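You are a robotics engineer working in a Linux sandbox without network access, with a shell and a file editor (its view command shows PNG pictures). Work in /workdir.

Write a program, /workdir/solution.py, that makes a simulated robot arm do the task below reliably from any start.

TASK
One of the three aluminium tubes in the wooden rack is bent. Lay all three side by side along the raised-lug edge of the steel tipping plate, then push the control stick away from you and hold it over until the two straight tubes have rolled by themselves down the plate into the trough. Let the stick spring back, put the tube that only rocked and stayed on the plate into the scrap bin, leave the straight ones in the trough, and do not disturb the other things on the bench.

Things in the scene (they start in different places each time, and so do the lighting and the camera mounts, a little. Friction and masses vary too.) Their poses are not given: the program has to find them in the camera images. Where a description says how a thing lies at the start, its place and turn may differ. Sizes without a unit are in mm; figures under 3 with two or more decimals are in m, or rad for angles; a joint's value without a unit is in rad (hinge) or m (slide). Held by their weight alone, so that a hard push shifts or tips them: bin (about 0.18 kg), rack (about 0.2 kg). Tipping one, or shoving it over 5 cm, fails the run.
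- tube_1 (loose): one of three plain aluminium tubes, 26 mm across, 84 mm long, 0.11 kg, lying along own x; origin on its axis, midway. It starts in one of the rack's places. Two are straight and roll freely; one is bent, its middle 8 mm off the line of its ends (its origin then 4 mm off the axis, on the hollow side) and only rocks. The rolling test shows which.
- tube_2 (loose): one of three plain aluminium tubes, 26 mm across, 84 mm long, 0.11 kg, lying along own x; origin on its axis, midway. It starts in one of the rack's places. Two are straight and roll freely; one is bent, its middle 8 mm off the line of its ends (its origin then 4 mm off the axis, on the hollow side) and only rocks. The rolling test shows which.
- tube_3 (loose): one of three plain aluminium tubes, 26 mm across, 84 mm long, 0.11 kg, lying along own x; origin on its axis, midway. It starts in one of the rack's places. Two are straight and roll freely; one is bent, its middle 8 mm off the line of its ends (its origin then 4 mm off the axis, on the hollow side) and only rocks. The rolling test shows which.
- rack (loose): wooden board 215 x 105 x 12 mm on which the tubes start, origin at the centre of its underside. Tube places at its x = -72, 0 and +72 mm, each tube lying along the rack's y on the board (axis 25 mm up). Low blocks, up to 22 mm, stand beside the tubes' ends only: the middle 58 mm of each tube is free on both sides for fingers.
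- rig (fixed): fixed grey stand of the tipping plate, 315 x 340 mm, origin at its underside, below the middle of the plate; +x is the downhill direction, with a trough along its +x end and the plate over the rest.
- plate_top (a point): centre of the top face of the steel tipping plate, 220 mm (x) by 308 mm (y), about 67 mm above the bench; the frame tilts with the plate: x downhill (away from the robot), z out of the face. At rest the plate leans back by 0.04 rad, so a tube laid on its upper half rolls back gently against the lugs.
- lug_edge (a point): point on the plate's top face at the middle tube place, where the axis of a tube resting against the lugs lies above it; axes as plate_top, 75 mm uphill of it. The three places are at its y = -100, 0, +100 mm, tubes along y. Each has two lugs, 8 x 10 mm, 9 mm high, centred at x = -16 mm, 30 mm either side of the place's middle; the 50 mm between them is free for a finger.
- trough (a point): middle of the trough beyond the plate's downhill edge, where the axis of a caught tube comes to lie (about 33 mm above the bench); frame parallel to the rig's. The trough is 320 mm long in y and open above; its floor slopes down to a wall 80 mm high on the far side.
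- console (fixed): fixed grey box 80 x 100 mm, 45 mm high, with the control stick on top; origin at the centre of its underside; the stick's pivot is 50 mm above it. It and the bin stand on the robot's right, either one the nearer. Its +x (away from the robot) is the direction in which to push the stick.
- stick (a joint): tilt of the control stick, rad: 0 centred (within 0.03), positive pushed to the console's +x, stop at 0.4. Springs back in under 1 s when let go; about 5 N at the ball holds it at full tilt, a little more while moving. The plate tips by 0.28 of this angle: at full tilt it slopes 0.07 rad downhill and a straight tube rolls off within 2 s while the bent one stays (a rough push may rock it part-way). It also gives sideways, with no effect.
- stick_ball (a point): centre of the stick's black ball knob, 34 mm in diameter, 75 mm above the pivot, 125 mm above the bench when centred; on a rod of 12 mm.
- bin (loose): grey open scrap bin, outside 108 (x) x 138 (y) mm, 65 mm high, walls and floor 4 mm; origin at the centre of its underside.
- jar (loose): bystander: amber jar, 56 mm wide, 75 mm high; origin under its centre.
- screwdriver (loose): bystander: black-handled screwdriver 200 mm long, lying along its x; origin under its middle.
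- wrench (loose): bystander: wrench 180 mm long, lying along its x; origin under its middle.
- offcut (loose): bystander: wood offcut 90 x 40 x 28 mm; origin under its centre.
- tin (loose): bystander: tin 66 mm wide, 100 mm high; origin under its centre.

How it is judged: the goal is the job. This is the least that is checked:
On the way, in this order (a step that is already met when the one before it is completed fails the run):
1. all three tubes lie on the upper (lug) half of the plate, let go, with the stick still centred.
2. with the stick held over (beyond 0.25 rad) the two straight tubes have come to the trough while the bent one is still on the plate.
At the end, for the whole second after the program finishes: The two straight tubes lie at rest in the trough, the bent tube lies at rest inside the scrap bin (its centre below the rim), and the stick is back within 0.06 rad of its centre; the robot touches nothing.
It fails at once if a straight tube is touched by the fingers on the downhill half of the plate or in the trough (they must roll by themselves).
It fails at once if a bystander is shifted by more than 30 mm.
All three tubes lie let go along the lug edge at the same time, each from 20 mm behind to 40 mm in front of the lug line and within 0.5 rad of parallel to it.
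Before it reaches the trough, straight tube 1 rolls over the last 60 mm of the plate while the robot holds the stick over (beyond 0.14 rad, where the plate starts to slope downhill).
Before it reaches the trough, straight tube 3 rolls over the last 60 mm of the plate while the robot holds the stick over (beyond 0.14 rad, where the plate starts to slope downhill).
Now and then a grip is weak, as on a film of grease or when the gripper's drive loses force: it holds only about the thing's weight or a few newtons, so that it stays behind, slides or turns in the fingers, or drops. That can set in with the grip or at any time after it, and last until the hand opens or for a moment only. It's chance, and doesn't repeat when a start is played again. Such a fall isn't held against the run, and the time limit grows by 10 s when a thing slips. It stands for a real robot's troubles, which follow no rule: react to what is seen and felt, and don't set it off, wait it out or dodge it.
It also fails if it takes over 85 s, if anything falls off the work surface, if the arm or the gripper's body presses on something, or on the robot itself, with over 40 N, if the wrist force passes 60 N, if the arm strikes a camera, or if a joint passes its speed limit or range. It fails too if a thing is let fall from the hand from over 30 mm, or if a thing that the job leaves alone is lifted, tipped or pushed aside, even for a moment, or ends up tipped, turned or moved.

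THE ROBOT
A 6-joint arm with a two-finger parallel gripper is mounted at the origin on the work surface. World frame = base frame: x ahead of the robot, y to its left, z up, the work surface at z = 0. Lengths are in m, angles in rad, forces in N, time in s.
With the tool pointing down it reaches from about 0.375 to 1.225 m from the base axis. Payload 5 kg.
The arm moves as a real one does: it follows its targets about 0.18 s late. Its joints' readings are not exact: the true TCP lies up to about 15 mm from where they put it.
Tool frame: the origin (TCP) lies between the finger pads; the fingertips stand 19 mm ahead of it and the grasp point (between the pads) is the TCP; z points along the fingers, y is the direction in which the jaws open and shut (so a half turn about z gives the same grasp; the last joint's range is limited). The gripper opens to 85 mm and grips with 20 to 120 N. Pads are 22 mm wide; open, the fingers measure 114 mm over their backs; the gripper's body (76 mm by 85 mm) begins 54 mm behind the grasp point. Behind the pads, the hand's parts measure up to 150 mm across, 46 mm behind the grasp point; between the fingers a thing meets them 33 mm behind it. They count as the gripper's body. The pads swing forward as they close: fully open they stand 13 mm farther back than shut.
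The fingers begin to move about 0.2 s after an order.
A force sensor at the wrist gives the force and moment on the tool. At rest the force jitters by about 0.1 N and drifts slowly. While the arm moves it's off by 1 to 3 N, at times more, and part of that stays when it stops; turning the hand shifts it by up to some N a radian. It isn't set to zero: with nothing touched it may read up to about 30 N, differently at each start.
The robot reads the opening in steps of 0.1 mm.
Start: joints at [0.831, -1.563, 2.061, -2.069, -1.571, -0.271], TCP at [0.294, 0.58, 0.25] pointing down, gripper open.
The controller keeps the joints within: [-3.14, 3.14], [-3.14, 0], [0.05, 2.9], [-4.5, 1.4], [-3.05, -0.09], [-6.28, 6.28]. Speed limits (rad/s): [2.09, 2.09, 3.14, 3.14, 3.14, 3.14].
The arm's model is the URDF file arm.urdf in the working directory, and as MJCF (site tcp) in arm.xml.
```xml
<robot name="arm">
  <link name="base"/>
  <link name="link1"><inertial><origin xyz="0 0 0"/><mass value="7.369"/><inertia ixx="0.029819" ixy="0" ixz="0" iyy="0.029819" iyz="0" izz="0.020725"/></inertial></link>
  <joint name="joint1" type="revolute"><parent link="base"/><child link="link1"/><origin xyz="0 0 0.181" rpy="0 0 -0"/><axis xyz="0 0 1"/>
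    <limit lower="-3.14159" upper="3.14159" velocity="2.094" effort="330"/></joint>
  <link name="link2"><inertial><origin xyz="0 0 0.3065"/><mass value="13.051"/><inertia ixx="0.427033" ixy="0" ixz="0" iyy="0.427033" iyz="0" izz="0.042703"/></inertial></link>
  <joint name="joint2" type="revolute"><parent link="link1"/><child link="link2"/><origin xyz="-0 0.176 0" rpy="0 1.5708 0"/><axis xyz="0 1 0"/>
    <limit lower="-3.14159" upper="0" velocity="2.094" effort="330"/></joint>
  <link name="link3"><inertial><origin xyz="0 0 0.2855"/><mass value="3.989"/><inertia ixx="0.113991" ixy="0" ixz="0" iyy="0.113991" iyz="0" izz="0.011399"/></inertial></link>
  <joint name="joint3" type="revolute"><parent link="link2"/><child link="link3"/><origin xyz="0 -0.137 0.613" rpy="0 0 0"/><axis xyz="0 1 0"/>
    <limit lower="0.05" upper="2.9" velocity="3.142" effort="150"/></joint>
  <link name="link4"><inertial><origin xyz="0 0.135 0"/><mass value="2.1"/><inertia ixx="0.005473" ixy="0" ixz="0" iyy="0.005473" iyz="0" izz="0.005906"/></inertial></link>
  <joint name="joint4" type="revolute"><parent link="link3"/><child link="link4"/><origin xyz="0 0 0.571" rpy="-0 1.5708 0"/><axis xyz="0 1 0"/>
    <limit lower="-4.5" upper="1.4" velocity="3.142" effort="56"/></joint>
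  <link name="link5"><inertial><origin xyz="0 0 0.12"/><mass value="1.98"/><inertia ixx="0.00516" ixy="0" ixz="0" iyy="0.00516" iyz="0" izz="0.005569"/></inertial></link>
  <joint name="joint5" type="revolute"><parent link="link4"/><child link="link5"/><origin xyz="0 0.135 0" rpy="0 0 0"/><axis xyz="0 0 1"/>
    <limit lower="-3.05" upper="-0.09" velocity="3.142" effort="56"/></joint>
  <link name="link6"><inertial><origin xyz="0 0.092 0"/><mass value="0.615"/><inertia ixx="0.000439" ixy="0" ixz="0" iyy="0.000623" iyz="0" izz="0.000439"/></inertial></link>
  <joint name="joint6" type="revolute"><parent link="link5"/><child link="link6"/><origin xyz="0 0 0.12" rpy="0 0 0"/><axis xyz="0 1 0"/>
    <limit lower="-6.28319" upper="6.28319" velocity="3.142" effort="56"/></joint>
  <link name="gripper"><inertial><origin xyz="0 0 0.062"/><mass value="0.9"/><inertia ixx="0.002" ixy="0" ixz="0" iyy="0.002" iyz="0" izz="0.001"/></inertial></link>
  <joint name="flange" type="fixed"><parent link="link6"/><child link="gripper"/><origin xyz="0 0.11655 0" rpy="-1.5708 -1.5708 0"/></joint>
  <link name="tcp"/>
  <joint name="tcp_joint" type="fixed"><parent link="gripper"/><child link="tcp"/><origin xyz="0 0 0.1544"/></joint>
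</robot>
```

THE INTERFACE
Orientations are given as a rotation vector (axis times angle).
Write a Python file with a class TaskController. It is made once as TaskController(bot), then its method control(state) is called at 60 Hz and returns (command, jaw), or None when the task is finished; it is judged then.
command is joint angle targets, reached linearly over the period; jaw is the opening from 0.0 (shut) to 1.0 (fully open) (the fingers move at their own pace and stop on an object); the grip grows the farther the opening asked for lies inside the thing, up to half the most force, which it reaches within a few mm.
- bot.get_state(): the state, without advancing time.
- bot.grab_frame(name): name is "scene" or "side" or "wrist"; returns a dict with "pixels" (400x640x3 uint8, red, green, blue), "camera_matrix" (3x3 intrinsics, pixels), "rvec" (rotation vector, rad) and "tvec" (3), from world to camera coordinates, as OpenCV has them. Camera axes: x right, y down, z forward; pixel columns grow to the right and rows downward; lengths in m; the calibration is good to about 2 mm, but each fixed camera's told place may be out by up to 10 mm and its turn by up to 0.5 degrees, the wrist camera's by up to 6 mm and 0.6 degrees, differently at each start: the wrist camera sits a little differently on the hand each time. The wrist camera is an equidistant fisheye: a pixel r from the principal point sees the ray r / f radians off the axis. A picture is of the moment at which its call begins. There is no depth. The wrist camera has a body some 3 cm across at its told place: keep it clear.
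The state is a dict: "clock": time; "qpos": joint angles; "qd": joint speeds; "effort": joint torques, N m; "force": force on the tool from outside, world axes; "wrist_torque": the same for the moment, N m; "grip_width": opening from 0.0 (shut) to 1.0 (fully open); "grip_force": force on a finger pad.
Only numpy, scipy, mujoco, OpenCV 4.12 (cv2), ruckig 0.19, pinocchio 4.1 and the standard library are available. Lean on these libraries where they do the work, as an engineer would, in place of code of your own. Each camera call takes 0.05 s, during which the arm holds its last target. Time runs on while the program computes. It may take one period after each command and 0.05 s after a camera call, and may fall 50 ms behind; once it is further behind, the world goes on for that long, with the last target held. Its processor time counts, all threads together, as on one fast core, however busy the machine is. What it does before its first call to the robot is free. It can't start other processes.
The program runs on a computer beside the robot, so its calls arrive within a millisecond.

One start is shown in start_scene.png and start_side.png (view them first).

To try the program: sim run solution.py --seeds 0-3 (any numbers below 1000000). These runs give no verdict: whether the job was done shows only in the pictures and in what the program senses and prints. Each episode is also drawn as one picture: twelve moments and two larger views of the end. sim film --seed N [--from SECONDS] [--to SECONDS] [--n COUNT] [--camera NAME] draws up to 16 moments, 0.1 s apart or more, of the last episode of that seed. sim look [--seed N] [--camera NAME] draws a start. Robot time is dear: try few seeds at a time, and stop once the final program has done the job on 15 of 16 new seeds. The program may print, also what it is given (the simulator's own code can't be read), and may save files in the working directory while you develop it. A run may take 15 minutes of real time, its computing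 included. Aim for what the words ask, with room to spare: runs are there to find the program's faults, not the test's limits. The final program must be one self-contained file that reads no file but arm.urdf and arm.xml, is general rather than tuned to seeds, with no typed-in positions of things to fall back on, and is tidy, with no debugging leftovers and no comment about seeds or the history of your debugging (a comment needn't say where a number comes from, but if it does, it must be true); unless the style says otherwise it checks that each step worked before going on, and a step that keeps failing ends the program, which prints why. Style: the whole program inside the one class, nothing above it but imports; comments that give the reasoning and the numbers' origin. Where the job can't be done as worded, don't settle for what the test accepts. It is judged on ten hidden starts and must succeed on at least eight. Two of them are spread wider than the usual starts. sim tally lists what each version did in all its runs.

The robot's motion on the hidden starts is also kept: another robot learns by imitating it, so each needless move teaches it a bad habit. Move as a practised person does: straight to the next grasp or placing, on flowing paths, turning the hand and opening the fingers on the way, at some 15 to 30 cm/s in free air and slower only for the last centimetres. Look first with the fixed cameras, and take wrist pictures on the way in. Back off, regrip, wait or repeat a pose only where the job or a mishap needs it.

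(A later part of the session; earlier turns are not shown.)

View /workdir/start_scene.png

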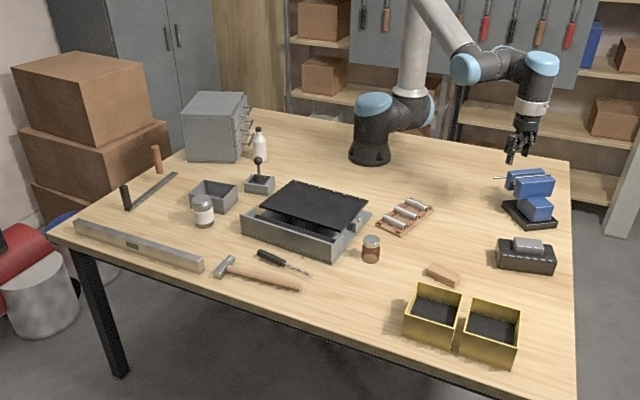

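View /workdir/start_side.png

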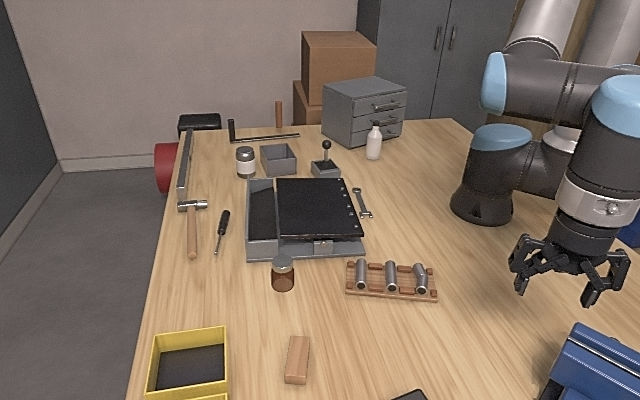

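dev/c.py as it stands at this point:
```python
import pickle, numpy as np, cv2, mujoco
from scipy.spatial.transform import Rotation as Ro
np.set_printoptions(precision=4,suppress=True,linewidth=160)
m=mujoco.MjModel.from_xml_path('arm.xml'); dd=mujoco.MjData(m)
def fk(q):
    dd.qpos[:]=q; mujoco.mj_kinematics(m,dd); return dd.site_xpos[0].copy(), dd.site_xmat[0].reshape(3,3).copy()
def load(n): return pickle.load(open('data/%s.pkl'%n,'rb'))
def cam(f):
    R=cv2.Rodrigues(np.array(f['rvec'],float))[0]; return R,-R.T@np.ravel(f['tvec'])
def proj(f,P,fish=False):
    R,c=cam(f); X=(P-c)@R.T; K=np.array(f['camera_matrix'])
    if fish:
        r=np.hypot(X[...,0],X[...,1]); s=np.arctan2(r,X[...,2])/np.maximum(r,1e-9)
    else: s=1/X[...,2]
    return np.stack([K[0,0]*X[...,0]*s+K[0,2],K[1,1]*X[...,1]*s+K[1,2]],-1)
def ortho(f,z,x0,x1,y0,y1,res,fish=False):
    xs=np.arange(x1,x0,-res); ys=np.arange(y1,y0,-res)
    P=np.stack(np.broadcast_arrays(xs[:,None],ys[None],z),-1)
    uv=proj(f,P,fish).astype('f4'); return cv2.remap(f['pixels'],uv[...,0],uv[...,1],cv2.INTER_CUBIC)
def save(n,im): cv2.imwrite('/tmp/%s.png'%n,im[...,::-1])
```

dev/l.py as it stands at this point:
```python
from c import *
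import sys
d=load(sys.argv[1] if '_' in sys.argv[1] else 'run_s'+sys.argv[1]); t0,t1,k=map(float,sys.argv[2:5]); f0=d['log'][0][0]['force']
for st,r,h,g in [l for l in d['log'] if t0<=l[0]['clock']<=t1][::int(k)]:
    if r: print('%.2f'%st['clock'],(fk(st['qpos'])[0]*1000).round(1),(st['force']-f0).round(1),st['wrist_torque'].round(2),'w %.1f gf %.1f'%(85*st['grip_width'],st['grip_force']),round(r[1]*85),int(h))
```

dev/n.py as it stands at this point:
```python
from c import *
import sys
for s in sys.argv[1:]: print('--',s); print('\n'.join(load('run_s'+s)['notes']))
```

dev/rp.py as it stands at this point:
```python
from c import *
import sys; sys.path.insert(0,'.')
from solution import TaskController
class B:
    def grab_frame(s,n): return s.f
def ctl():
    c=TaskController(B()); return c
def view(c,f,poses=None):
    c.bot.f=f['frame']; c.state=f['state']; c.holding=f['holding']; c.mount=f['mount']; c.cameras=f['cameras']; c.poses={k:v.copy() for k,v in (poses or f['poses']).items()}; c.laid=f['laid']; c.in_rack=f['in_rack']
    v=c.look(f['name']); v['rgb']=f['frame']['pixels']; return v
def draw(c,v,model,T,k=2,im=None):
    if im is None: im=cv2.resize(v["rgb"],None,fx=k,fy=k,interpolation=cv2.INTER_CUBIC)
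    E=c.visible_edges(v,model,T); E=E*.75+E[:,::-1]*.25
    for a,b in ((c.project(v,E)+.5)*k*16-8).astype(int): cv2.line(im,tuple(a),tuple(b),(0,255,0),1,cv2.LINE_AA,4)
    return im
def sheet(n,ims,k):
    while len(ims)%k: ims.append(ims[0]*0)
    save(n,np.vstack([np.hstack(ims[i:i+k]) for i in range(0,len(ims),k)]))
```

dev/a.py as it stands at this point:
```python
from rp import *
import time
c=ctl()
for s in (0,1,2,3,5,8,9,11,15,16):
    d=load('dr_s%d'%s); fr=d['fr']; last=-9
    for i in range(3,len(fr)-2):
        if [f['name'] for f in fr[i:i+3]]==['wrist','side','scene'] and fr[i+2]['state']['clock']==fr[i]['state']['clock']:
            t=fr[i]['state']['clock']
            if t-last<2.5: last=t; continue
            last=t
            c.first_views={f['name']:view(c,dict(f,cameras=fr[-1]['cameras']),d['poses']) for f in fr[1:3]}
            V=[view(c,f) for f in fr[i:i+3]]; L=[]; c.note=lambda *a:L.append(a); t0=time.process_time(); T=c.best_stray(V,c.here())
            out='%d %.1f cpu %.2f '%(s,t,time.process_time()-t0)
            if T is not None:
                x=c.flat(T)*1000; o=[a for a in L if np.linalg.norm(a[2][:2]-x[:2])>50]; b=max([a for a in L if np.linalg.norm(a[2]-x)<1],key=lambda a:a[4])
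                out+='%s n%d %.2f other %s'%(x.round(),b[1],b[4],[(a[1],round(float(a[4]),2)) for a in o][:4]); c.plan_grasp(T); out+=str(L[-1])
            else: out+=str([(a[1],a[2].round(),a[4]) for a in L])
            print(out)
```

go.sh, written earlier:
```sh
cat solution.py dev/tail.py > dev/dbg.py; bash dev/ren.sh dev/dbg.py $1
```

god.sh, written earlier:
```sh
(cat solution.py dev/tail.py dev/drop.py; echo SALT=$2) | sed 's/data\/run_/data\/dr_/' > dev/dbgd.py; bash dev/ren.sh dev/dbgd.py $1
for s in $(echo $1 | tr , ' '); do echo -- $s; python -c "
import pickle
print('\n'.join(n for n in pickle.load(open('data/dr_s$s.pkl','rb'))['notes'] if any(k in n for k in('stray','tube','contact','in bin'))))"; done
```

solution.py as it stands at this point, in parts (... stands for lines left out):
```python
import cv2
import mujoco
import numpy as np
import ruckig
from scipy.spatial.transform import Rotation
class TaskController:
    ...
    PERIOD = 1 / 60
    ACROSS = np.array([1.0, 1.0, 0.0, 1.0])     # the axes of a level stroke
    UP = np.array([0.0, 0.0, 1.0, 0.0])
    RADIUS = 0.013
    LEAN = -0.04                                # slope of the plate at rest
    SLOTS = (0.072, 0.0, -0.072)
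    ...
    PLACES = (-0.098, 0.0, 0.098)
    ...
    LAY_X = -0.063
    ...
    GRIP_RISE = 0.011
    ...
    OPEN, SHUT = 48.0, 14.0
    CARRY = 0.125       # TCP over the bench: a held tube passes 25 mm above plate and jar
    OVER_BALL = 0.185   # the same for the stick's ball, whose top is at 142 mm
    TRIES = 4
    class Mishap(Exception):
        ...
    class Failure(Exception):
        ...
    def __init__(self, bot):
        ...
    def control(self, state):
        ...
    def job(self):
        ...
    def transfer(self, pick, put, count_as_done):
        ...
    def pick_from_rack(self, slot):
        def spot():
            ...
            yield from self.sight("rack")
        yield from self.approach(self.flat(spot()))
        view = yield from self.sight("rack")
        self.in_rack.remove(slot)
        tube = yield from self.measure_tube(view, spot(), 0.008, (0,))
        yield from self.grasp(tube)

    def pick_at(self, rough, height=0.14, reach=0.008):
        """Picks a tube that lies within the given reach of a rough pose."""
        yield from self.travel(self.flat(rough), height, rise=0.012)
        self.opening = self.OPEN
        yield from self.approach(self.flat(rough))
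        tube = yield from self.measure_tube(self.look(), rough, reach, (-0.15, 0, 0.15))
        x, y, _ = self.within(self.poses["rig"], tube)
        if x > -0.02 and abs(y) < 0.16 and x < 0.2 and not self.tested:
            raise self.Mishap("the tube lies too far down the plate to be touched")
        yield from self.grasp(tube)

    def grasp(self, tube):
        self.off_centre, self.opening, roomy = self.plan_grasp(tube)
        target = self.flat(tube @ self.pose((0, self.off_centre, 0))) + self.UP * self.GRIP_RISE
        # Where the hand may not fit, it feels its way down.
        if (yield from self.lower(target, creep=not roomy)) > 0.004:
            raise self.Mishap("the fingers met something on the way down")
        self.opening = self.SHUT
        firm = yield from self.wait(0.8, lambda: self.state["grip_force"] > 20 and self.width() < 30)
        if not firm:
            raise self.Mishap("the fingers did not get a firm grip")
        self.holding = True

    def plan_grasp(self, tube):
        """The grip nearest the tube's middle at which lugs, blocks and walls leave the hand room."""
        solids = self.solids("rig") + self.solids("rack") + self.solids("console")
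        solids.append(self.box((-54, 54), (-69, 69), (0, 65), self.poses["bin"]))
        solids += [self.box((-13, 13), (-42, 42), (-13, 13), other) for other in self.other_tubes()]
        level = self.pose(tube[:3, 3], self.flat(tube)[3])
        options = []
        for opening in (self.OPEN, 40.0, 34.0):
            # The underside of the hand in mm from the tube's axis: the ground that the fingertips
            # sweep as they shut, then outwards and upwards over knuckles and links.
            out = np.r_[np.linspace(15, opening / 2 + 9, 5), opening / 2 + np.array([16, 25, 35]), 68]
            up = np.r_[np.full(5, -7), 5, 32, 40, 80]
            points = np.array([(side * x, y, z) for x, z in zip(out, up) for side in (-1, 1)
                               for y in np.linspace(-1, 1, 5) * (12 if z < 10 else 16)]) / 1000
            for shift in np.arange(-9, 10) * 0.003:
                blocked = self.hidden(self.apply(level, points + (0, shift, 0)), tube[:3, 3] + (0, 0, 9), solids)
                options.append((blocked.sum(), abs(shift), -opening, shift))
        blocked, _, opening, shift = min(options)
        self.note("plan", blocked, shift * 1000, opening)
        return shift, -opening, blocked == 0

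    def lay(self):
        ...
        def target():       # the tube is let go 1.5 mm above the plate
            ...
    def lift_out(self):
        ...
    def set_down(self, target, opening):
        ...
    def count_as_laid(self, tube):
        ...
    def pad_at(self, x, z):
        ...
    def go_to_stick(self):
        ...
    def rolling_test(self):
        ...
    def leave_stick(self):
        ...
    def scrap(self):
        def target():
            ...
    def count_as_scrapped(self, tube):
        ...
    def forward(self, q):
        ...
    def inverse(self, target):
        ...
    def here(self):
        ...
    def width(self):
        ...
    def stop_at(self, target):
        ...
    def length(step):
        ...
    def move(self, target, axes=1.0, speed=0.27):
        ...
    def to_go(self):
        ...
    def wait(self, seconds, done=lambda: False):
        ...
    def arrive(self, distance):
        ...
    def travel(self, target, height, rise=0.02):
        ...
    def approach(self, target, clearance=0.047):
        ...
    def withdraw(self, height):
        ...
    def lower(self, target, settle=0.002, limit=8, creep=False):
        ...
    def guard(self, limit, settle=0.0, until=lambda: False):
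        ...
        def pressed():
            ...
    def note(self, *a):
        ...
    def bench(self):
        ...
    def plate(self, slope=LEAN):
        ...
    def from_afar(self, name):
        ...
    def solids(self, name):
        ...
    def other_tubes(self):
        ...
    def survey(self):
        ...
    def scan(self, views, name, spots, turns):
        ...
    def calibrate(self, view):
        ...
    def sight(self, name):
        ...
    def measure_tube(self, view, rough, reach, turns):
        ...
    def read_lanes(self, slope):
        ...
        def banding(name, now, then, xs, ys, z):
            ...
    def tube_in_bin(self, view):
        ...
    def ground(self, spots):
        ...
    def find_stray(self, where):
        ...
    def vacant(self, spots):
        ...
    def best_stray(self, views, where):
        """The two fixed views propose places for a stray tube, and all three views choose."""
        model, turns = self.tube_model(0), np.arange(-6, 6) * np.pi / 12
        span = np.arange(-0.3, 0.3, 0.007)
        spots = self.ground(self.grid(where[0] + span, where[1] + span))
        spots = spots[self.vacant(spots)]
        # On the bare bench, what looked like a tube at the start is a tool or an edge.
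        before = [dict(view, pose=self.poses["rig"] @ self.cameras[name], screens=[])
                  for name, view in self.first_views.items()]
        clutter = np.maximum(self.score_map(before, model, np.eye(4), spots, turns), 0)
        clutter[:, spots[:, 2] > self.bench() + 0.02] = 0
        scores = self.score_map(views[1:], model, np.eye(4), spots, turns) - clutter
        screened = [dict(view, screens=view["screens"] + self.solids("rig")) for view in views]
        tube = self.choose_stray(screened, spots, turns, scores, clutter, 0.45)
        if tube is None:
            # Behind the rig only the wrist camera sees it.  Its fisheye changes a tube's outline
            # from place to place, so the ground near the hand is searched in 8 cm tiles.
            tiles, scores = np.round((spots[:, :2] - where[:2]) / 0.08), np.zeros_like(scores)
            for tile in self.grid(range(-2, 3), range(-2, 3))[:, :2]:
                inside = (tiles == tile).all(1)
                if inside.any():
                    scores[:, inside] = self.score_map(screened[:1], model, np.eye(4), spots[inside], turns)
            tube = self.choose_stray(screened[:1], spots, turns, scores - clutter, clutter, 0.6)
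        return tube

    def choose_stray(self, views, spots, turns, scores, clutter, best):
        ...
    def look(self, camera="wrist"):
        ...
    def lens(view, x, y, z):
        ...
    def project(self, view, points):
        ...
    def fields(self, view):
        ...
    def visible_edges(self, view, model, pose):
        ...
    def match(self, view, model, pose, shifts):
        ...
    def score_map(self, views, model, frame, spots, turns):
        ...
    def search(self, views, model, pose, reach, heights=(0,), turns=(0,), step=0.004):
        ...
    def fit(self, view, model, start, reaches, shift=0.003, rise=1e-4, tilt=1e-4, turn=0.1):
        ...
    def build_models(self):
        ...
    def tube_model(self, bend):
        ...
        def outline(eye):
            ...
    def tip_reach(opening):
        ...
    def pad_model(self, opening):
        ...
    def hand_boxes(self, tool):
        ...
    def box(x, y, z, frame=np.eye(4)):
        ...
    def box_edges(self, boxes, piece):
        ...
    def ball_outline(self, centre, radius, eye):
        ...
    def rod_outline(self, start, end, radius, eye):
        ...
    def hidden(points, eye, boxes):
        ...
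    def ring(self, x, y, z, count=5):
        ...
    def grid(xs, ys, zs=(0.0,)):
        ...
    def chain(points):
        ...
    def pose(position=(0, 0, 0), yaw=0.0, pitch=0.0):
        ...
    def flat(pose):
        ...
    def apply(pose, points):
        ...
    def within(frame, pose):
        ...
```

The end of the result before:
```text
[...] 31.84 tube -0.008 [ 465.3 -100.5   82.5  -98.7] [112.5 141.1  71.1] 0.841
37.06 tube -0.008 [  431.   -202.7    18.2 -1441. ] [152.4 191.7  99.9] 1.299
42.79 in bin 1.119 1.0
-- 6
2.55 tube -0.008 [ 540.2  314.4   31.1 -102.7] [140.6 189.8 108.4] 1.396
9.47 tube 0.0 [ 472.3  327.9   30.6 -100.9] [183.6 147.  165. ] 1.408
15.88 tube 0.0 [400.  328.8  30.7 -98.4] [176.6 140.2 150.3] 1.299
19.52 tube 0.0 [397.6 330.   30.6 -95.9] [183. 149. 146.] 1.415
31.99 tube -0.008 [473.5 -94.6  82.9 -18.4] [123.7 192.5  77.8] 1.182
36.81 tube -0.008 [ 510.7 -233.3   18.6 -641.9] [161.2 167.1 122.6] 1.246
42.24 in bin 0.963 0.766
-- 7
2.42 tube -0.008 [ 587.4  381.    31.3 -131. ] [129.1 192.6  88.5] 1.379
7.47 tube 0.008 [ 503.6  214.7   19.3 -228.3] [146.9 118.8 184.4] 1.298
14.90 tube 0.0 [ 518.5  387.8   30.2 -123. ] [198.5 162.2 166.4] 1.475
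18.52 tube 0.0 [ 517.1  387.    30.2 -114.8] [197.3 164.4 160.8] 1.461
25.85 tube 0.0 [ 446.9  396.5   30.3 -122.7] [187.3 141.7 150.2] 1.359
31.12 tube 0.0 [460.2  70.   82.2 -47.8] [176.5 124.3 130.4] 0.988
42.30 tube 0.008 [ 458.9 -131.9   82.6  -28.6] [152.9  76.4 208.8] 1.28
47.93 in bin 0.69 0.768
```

```bash
cd /workdir; cat > dev/pk.py <<'E'
from c import *
import sys
for n in sys.argv[1:]:
    d=load(n); f0=d['log'][0][0]['force']; F=np.array([np.linalg.norm(l[0]['force']-f0) for l in d['log']]); t=np.array([l[0]['clock'] for l in d['log']]); print(n,'%.1f N at %.2f'%(F.max(),t[F.argmax()]))
E
python dev/pk.py dr_s2; python dev/l.py dr_s2 21.2 22 3;  python dev/l.py dr_s2 37.6 39.2 4; python -c "
import pickle
print('\n'.join(n for n in pickle.load(open('data/dr_s2.pkl','rb'))['notes'] if 'plan' in n or 'again' in n))"
```

```text
dr_s2 48.5 N at 22.01
21.21 [465.3 115.8 111.1] [-0.5  0.5  0.5] [ 0.02  0.27 -0.07] w 48.0 gf 0.0 48 0
21.26 [465.3 115.8 108.2] [-0.6  1.  -0. ] [ 0.02  0.28 -0.06] w 48.0 gf 0.0 48 0
21.31 [465.2 115.8 105.2] [-0.1  0.9  0.1] [ 0.02  0.28 -0.07] w 48.0 gf 0.0 48 0
21.36 [465.2 115.8 102.3] [1.1 0.3 2. ] [ 0.01 -0.25 -0.1 ] w 48.0 gf 1.2 48 0
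21.41 [465.6 115.8  99.9] [ 4.2 -0.8  3.2] [-0.08 -0.97 -0.12] w 48.0 gf 2.5 48 0
21.46 [465.8 115.7  97.9] [ 5.2 -0.9  3.3] [-0.13 -1.3  -0.14] w 48.0 gf 3.0 48 0
21.51 [465.9 115.7  96.5] [ 6.3 -0.7  3.1] [-0.16 -1.5  -0.15] w 48.0 gf 3.2 48 0
21.56 [466.  115.7  95.5] [ 6.  -0.8  2.9] [-0.17 -1.56 -0.16] w 48.0 gf 3.3 48 0
21.61 [466.  115.7  94.9] [ 6.  -0.8  2.7] [-0.17 -1.55 -0.15] w 48.0 gf 3.3 14 0
21.66 [466.  115.7  94.4] [ 6.2 -0.9  3.2] [-0.17 -1.57 -0.14] w 48.0 gf 3.3 14 0
21.71 [466.1 115.7  94.2] [ 6.4 -0.8  3.1] [-0.16 -1.56 -0.15] w 48.0 gf 3.3 14 0
21.76 [466.1 115.7  94. ] [ 6.4 -0.7  2.9] [-0.16 -1.56 -0.16] w 48.0 gf 3.3 14 0
21.81 [466.  115.7  93.9] [ 6.1 -0.7  2.8] [-0.16 -1.55 -0.15] w 48.0 gf 3.3 14 0
21.86 [466.9 115.5  94.4] [24.9 -5.1  8.4] [-1.22 -6.77 -0.4 ] w 42.3 gf 12.6 14 0
21.91 [468.5 115.2  95.5] [31.5 -7.8 14.5] [-1.99 -8.78 -0.48] w 35.1 gf 16.7 14 0
21.96 [469.7 114.9  96.3] [ 33.  -10.4  20.5] [-2.68 -9.39 -0.48] w 27.7 gf 18.6 14 0
37.61 [ 415.6 -205.7   81.4] [-0.6  0.2 -0.3] [ 0.28  0.08 -0.01] w 48.0 gf 0.0 48 0
37.67 [ 413.2 -205.6   74.1] [-1.1 -0.2 -0.3] [ 0.28  0.06 -0.01] w 48.0 gf 0.0 48 0
37.74 [ 411.8 -205.6   68. ] [-0.3  0.1 -1.2] [ 0.27  0.05 -0.02] w 48.0 gf 0.0 48 0
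37.81 [ 411.1 -205.6   62.8] [ 0.2  0.2 -0.4] [ 0.28  0.03 -0.01] w 48.0 gf 0.0 48 0
37.88 [ 410.6 -205.6   58. ] [-0.8 -0.5  0.9] [ 0.27  0.03 -0.01] w 48.0 gf 0.0 48 0
37.94 [ 410.4 -205.5   53.7] [-0.6 -0.4  0.9] [ 0.28  0.02 -0.01] w 48.0 gf 0.0 48 0
38.01 [ 410.3 -205.5   49.5] [ 0.3 -0.6  1.1] [ 0.27  0.01 -0.01] w 48.0 gf 0.0 48 0
38.08 [ 410.3 -205.5   45.4] [ 0.1 -0.3  0.5] [ 0.28  0.01 -0.  ] w 48.0 gf 0.0 48 0
38.14 [ 410.2 -205.5   41.4] [ 0.2  0.1 -0.3] [ 0.28  0.01 -0.01] w 48.0 gf 0.0 48 0
38.21 [ 410.2 -205.5   37.5] [-0.2  0.3  0.1] [ 0.27  0.01 -0.01] w 48.0 gf 0.0 48 0
38.27 [ 410.1 -205.5   34.2] [-1.  -0.6 -0.6] [ 0.28  0.01 -0.01] w 48.0 gf 0.0 48 0
38.34 [ 410.1 -205.4   32. ] [-0.  -0.1  0.4] [ 0.28  0.02 -0.02] w 48.0 gf 0.0 48 0
38.41 [ 410.1 -205.4   30.7] [-0.4 -0.3 -0.2] [ 0.27  0.01 -0.01] w 48.0 gf 0.0 14 0
38.48 [ 410.1 -205.4   30. ] [-0.2 -0.1 -0.4] [ 0.27  0.01 -0.01] w 48.0 gf 0.0 14 0
38.54 [ 410.1 -205.4   29.6] [-0.1  0.  -0.2] [ 0.27  0.02 -0.01] w 48.0 gf 0.0 14 0
38.61 [ 410.1 -205.5   29.4] [-0.1 -0.  -0.1] [ 0.27  0.   -0.01] w 46.6 gf 0.0 14 0
38.67 [ 410.1 -205.5   29.3] [-0.6 -0.7  0.1] [ 0.14  0.08 -0.02] w 37.2 gf 0.2 14 0
38.74 [ 410.1 -205.4   29.2] [-0.3 -0.3  0.3] [ 0.19  0.04 -0.01] w 27.4 gf 0.1 14 0
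38.81 [ 410.4 -205.8   29.5] [-3.2  2.3 12.8] [0.99 0.98 0.01] w 23.8 gf 57.4 14 1
38.88 [ 410.4 -205.8   29.5] [-2.1  1.1 10.1] [ 0.69  0.65 -0.  ] w 23.8 gf 57.5 14 1
38.94 [ 410.3 -205.6   29.8] [ 0.1 -0.3 -1.1] [ 0.26  0.01 -0.02] w 23.8 gf 58.1 14 1
39.01 [ 410.1 -205.4   31. ] [-0.2  0.1 -1.7] [0.29 0.04 0.  ] w 23.8 gf 58.1 14 1
39.08 [ 410.  -205.3   34.4] [-0.3 -0.3 -2.2] [ 0.28  0.04 -0.01] w 23.8 gf 58.1 14 1
39.14 [ 410.  -205.3   40.9] [ 0.2  0.2 -2.6] [ 0.27  0.04 -0.01] w 23.8 gf 58.1 14 1
2.63 plan 0 0.0 -48.0
9.40 plan 0 0.0 -48.0
15.57 plan 0 0.0 -48.0
19.81 again [0. 0. 0.] 0.779
20.32 plan 0 0.0 -48.0
31.84 plan 0 0.0 -48.0
35.79 again [ 3. -3.  0.] 0.473
37.06 plan 0 -21.0 -48.0
```

```bash
cd /workdir; python - <<'E'
s=open('solution.py').read()
def rep(a,b,n=1):
    global s
    assert s.count(a)>=1,a
    s=s.replace(a,b)
def between(a,b,new):
    global s
    i=s.index(a); j=s.index(b,i); s=s[:i]+new+s[j:]
between('    def pick_at(','    def grasp(','''    def pick_at(self, rough, height=0.14, reach=0.012):
        """Picks a tube that lies within the given reach of a rough pose."""
        x, y, z = self.within(self.plate(), rough)
        if z > 0 and abs(x) < 0.11 and abs(y) < 0.154:
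            if x > -0.02 and not self.tested:
                raise self.Mishap("the tube lies too far down the plate to be touched")
            # No tube lies behind the lug line, but the plate's rear edge could pass for one.
            rough = self.pose(self.plate()[:3, 0] * max(0, reach - 0.076 - x)) @ rough
        yield from self.travel(self.flat(rough), height, rise=0.012)
        self.opening = self.OPEN
        yield from self.approach(self.flat(rough))
        tube = yield from self.measure_tube(self.look(), rough, reach, (-0.15, 0, 0.15))
        yield from self.grasp(tube)

''')
rep('''        if (yield from self.lower(target, creep=not roomy)) > 0.004:
''','''        short = yield from self.lower(target, creep=not roomy)
        if short > 0.004 or self.state["grip_force"] > 2:
''')
rep('''        solids.append(self.box((-54, 54), (-69, 69), (0, 65), self.poses["bin"]))''','''        doubt = 0 if "bin" in self.sighted else 10
        solids.append(self.box((-54 - doubt, 54 + doubt), (-69 - doubt, 69 + doubt), (0, 65), self.poses["bin"]))''')
rep('''            # Behind the rig only the wrist camera sees it.  Its fisheye changes a tube's outline
            # from place to place, so the ground near the hand is searched in 8 cm tiles.
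''','''            # Close behind the rig only the wrist camera sees it.  Its fisheye changes a tube's
            # outline from place to place, so that ground is searched in 8 cm tiles; one view alone
            # has to be more convincing.
            x, y, _ = self.apply(np.linalg.inv(self.poses["rig"]), spots).T
''')
rep("inside = (tiles == tile).all(1)","inside = (tiles == tile).all(1) & (x > -0.22) & (np.abs(y) < 0.27)")
rep("scores - clutter, clutter, 0.6)","scores - clutter, clutter, 0.85)")
open('solution.py','w').write(s)
E
bash dev/god.sh 2,11 1 | grep -v 'drawn\|stray'; bash dev/go.sh 16,18 | grep -v drawn
cat > dev/pl.py <<'E'
from c import *
import sys
d=load('run_s'+sys.argv[1]); L=[l for l in d['log'] if l[1]]; t=np.array([l[0]['clock'] for l in L]); P=np.array([fk(l[0]['qpos'])[0] for l in L]); w=np.array([l[0]['grip_width'] for l in L])
k=3; V=(P[k:]-P[:-k])/(t[k:]-t[:-k])[:,None]; im=np.full((1000,1900,3),255,'u1')
def pl(x,y,c): cv2.polylines(im,[np.c_[x,y].astype('i4')],False,c,1,cv2.LINE_AA)
X=t*50
pl(X[k:],400-np.linalg.norm(V,axis=1)*1000,(0,0,0)); pl(X[k:],400-np.abs(V[:,2])*1000,(255,0,0)); pl(X,500-w*90,(0,0,255))
for v in(0,150,300): pl([0,1900],[400-v]*2,(180,180,180))
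pl(1200-P[:,1]*1700,1000-P[:,2]*1700,(0,0,0)); save('a',im)
E
python dev/pl.py 18
```

View /tmp/a.png

```text
seed 2: ran (45.28 s, 1.23 s of it while the program computed)
  peaks (forces smoothed over 0.04 s; joint_speed as a share of its limit): {'wrist_N': 8.7, 'joint_speed': 0.38}
  printed:
    plan {2: 1.09, 4: 0.68}
    18.4 s: the tube slipped from the fingers.
    21.9 s: the tube slipped from the fingers.
    25.9 s: the tube slipped from the fingers.
    Done: the straight tubes rolled into the trough and the bent one is in the bin.
seed 11: ran (49.78 s, 1.74 s of it while the program computed)
  peaks (forces smoothed over 0.04 s; joint_speed as a share of its limit): {'wrist_N': 15.01, 'joint_speed': 0.31}
  printed:
    plan {1: 0.97, 4: 0.71}
    12.6 s: the tube slipped from the fingers.
    23.3 s: the tube slipped from the fingers.
    27.8 s: the tube slipped from the fingers.
    Done: the straight tubes rolled into the trough and the bent one is in the bin.
2 run
-- 2
2.56 tube -0.008 [551.9 283.1  31.1 -13. ] [144.1 168.9  98.4] 1.248
9.31 tube 0.0 [483.2 285.4  30.6 -11.3] [181.4 152.6 146.8] 1.328
15.46 tube 0.0 [411.1 286.5  30.7 -17.6] [181.5 132.8 140.3] 1.329
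20.19 tube 0.0 [477.1 117.4  83.  -95.5] [97.6 81.7 75.1] 0.593
23.56 tube 0.0 [ 476.6  116.8   83.  -132.9] [104.2  82.3  75.6] 0.659
27.44 tube 0.0 [474.7  88.4  83.  -81. ] [121.4  83.8  77.7] 0.664
38.26 tube -0.008 [ 466.5 -100.2   82.9  -99.6] [112.3 146.2  74. ] 0.878
43.92 in bin 1.071 0.757
-- 11
2.87 tube 0.0 [542.8 249.8  27.3 -82.9] [175.9 124.4 132.4] 1.263
9.78 tube -0.008 [465.1 256.9  29.1 -82.6] [146.7 176.8 117.5] 1.258
15.14 tube 0.008 [464.6 168.3  27.  -44. ] [123.6  96.2 124.8] 0.926
19.02 contact [452.6 -53.5 102.2 -95.4] [-0.  -0.1 -8.2  0. ] [-2.1  3.2 16.3]
21.32 tube 0.0 [397.  266.   29.1 -87.6] [151.1 107.9 119.6] 1.073
25.13 tube 0.0 [396.7 265.3  29.  -87.5] [190.4 140.  143.9] 1.296
30.07 tube 0.0 [437.2 162.9  17.  -89.6] [129.3  91.7 110.3] 0.953
42.65 tube 0.008 [446.2 -51.3  81.2 -96. ] [ 74.7  50.4 102.7] 0.696
48.33 in bin 1.036 0.754
seed 16: ran (39.0 s, 0.87 s of it while the program computed)
  peaks (forces smoothed over 0.04 s; joint_speed as a share of its limit): {'wrist_N': 10.39, 'joint_speed': 0.33}
  printed:
    4.7 s: the tube slipped from the fingers.
    Done: the straight tubes rolled into the trough and the bent one is in the bin.
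seed 18: ran (33.42 s, 0.37 s of it while the program computed)
  peaks (forces smoothed over 0.04 s; joint_speed as a share of its limit): {'wrist_N': 7.23, 'joint_speed': 0.28}
  printed:
    Stopped: the rolling test left 3 tubes on the plate and 0 seen in the trough.
2 run
```

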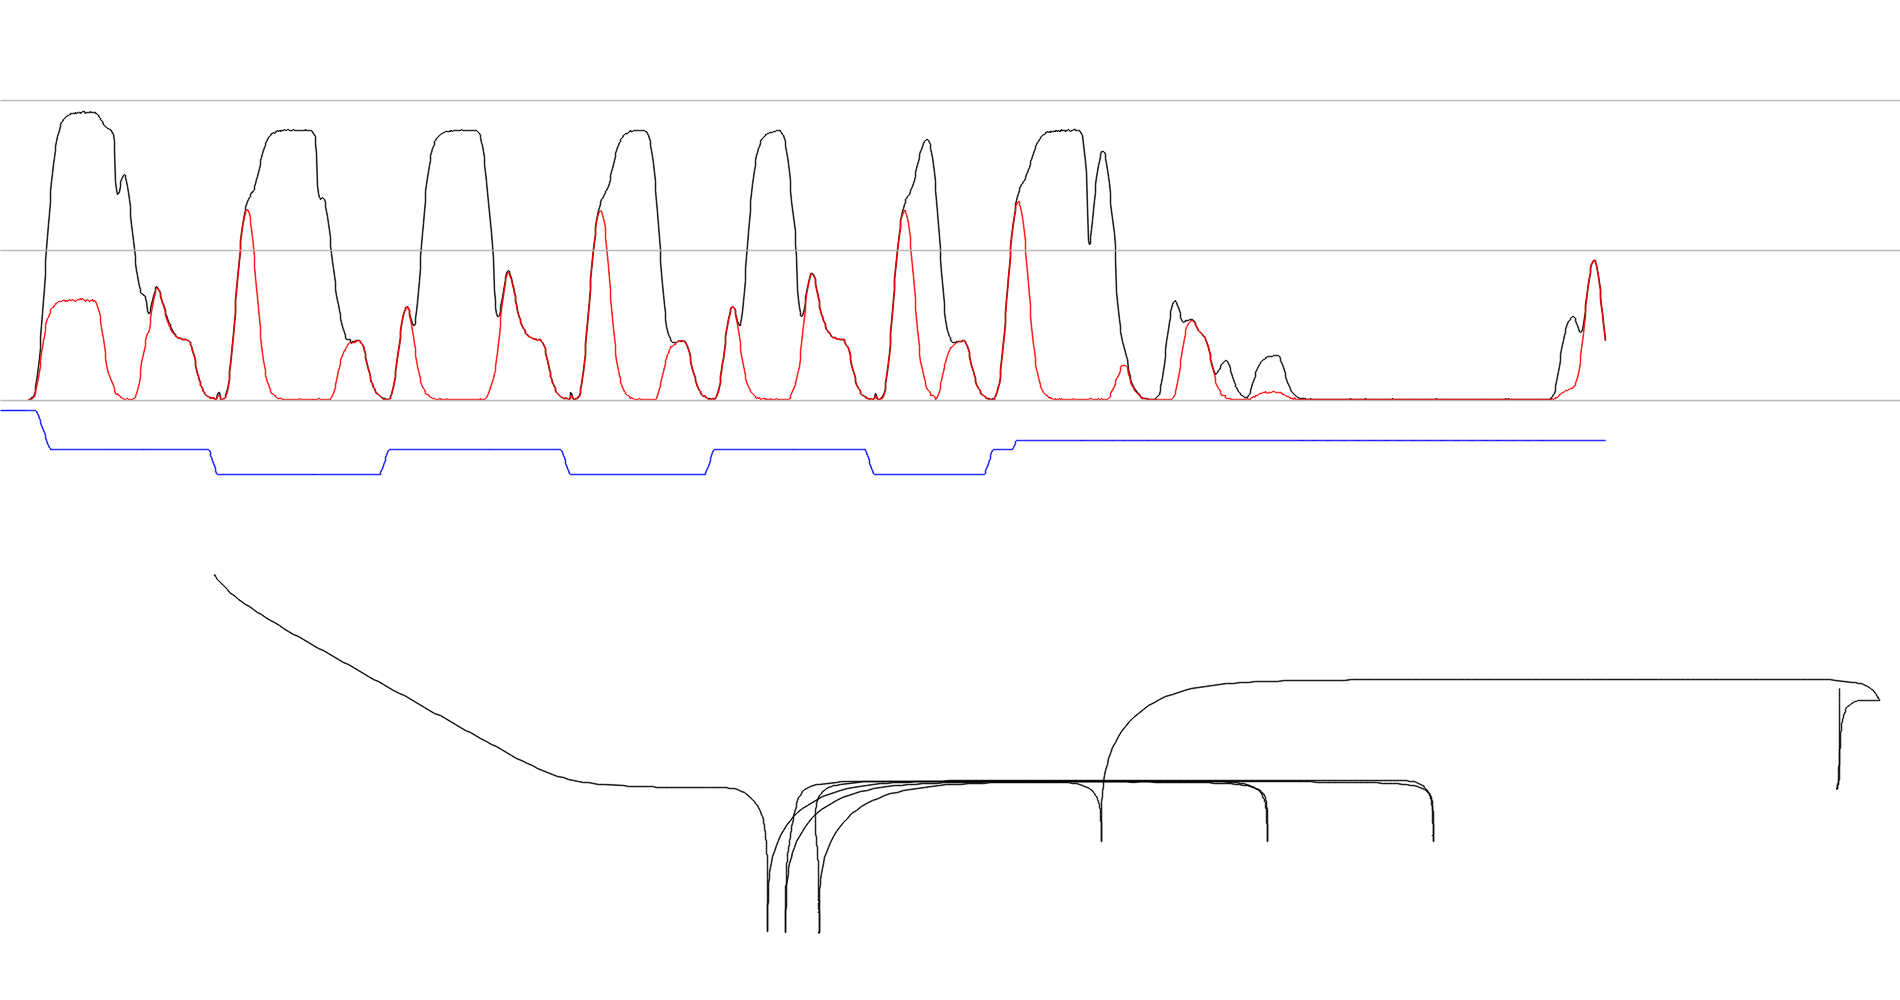

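```bash
cd /workdir; python dev/n.py 18; cat > dev/a.py <<'E'
from rp import *
c=ctl(); d=load('run_s18'); ims=[]
fr=d['fr']; P0=fr[3]['poses']; print({k:c.flat(v) for k,v in P0.items()},{k:c.flat(v) for k,v in d['poses'].items()})
for f in fr[1:3]:
    v=view(c,dict(f,cameras=fr[-1]['cameras']),P0); im=None
    for n in P0: im=draw(c,v,c.from_afar(n),P0[n],3,im)
    ims.append(im[250:850,450:1410])
for f in [f for f in fr if f['name']=='wrist' and f['state']['clock']>20][-2:]:
    ims.append(cv2.resize(draw(c,view(c,f),c.models['console'],d['poses']['console'],2),(960,600)))
sheet('a',ims,2)
E
python dev/a.py
```

View /tmp/a.png

```text
-- 18
0.00 pads [-3.3  0.7 -8.3] 0.815
0.00 scan rig 1.108
0.00 scan rack 0.722
0.00 scan console 0.481
0.00 scan bin 1.031
2.45 sight rack [570.4 240.7   5.6 177.9] [31.7 48.6 48.7 33.5 48.7 49.1 45.9 49.7 49.5 48.7]
2.98 sight rack [570.  239.9   3.4 188.2] [51.2 51.  51.  51.4 48.4 50.7 51.9 40.8]
3.03 tube -0.008 [635.3 254.3  29.2 184.7] [151.6 185.2  97.2] 1.266
3.03 plan 0 0.0 -48.0
6.38 sight rig [546.1 -46.4   3.8 -89.8] [71.2 71.2 71.2 64.9 66.7 37.  72.6]
9.85 sight rack [567.6 242.3   3.5 194.4] [34.3 34.2 33.2 34.9 33.5 32.8]
9.90 tube 0.0 [567.3 243.6  28.4 185.9] [191.1 145.  135.3] 1.403
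9.90 plan 0 0.0 -48.0
15.92 sight rack [567.6 242.4   3.4 188.4] [37.5 37.6 37.5 37.1 37.7 35.6]
15.97 tube 0.0 [497.6 224.1  28.4 189.3] [185.7 135.8 126.1] 1.319
15.97 plan 0 0.0 -48.0
21.72 lanes [15.8 10.4 14.2  2.7 16.3  4.3]
22.30 sight console [ 429.1 -376.3    3.3  129. ] [15.1 14.4 15.4 15.3 15.2]
22.53 sight console [ 429.3 -373.3    3.3  140.9] [17.7 18.3 18.6 17.4 17.8]
22.77 sight console [ 430.  -374.7    3.3  110. ] [16.9 17.5 18.  17.5 17.8]
23.00 sight console [ 432.6 -376.1    3.3   37.8] [18.3 24.7 17.7 20.2 17.3]
26.08 lanes [14.5  3.4 16.5  2.1 16.2  2.7]
26.37 lanes [14.3  3.9 16.2  2.1 16.3  2.5]
26.65 lanes [14.7  3.4 16.3  1.7 15.9  2.4]
26.93 lanes [14.5  3.3 16.1  2.1 16.   2.2]
27.22 lanes [14.6  3.3 16.4  2.1 15.9  2.7]
27.50 lanes [14.6  3.5 16.3  1.9 16.1  2.5]
27.78 lanes [14.5  3.2 16.5  1.6 16.   2.3]
28.07 lanes [14.2  3.4 16.3  2.2 16.1  2. ]
28.35 lanes [14.4  3.4 16.4  2.1 16.   2.2]
28.63 lanes [14.3  3.8 16.6  2.2 16.2  2.8]
28.92 lanes [14.5  3.4 16.5  1.9 16.1  2. ]
29.20 lanes [14.5  3.2 16.4  2.1 16.   2.5]
29.48 lanes [14.6  3.5 16.6  1.9 16.   2. ]
29.77 lanes [14.5  3.2 16.4  2.1 15.8  2.7]
30.05 lanes [14.4  3.1 16.6  1.9 16.1  2.6]
30.33 lanes [14.5  3.3 16.1  2.  16.2  2. ]
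30.62 lanes [14.3  3.7 16.4  1.7 16.3  2.2]
30.90 lanes [14.4  3.5 16.1  1.7 16.1  2.9]
{'rig': array([ 0.55  , -0.02  ,  0.    , -0.0625]), 'rack': array([ 0.5637,  0.2581, -0.    ,  0.209 ]), 'console': array([ 0.408 , -0.3737,  0.    ,  0.2344]), 'bin': array([ 0.4248, -0.3605, -0.    ,  0.0235])} {'rig': array([ 0.5438, -0.0453,  0.0033, -0.0897]), 'rack': array([0.5676, 0.2424, 0.0034, 0.1884]), 'console': array([ 0.4326, -0.3761,  0.0033,  0.0378]), 'bin': array([ 0.4186, -0.3858,  0.0033,  0.0235])}
```

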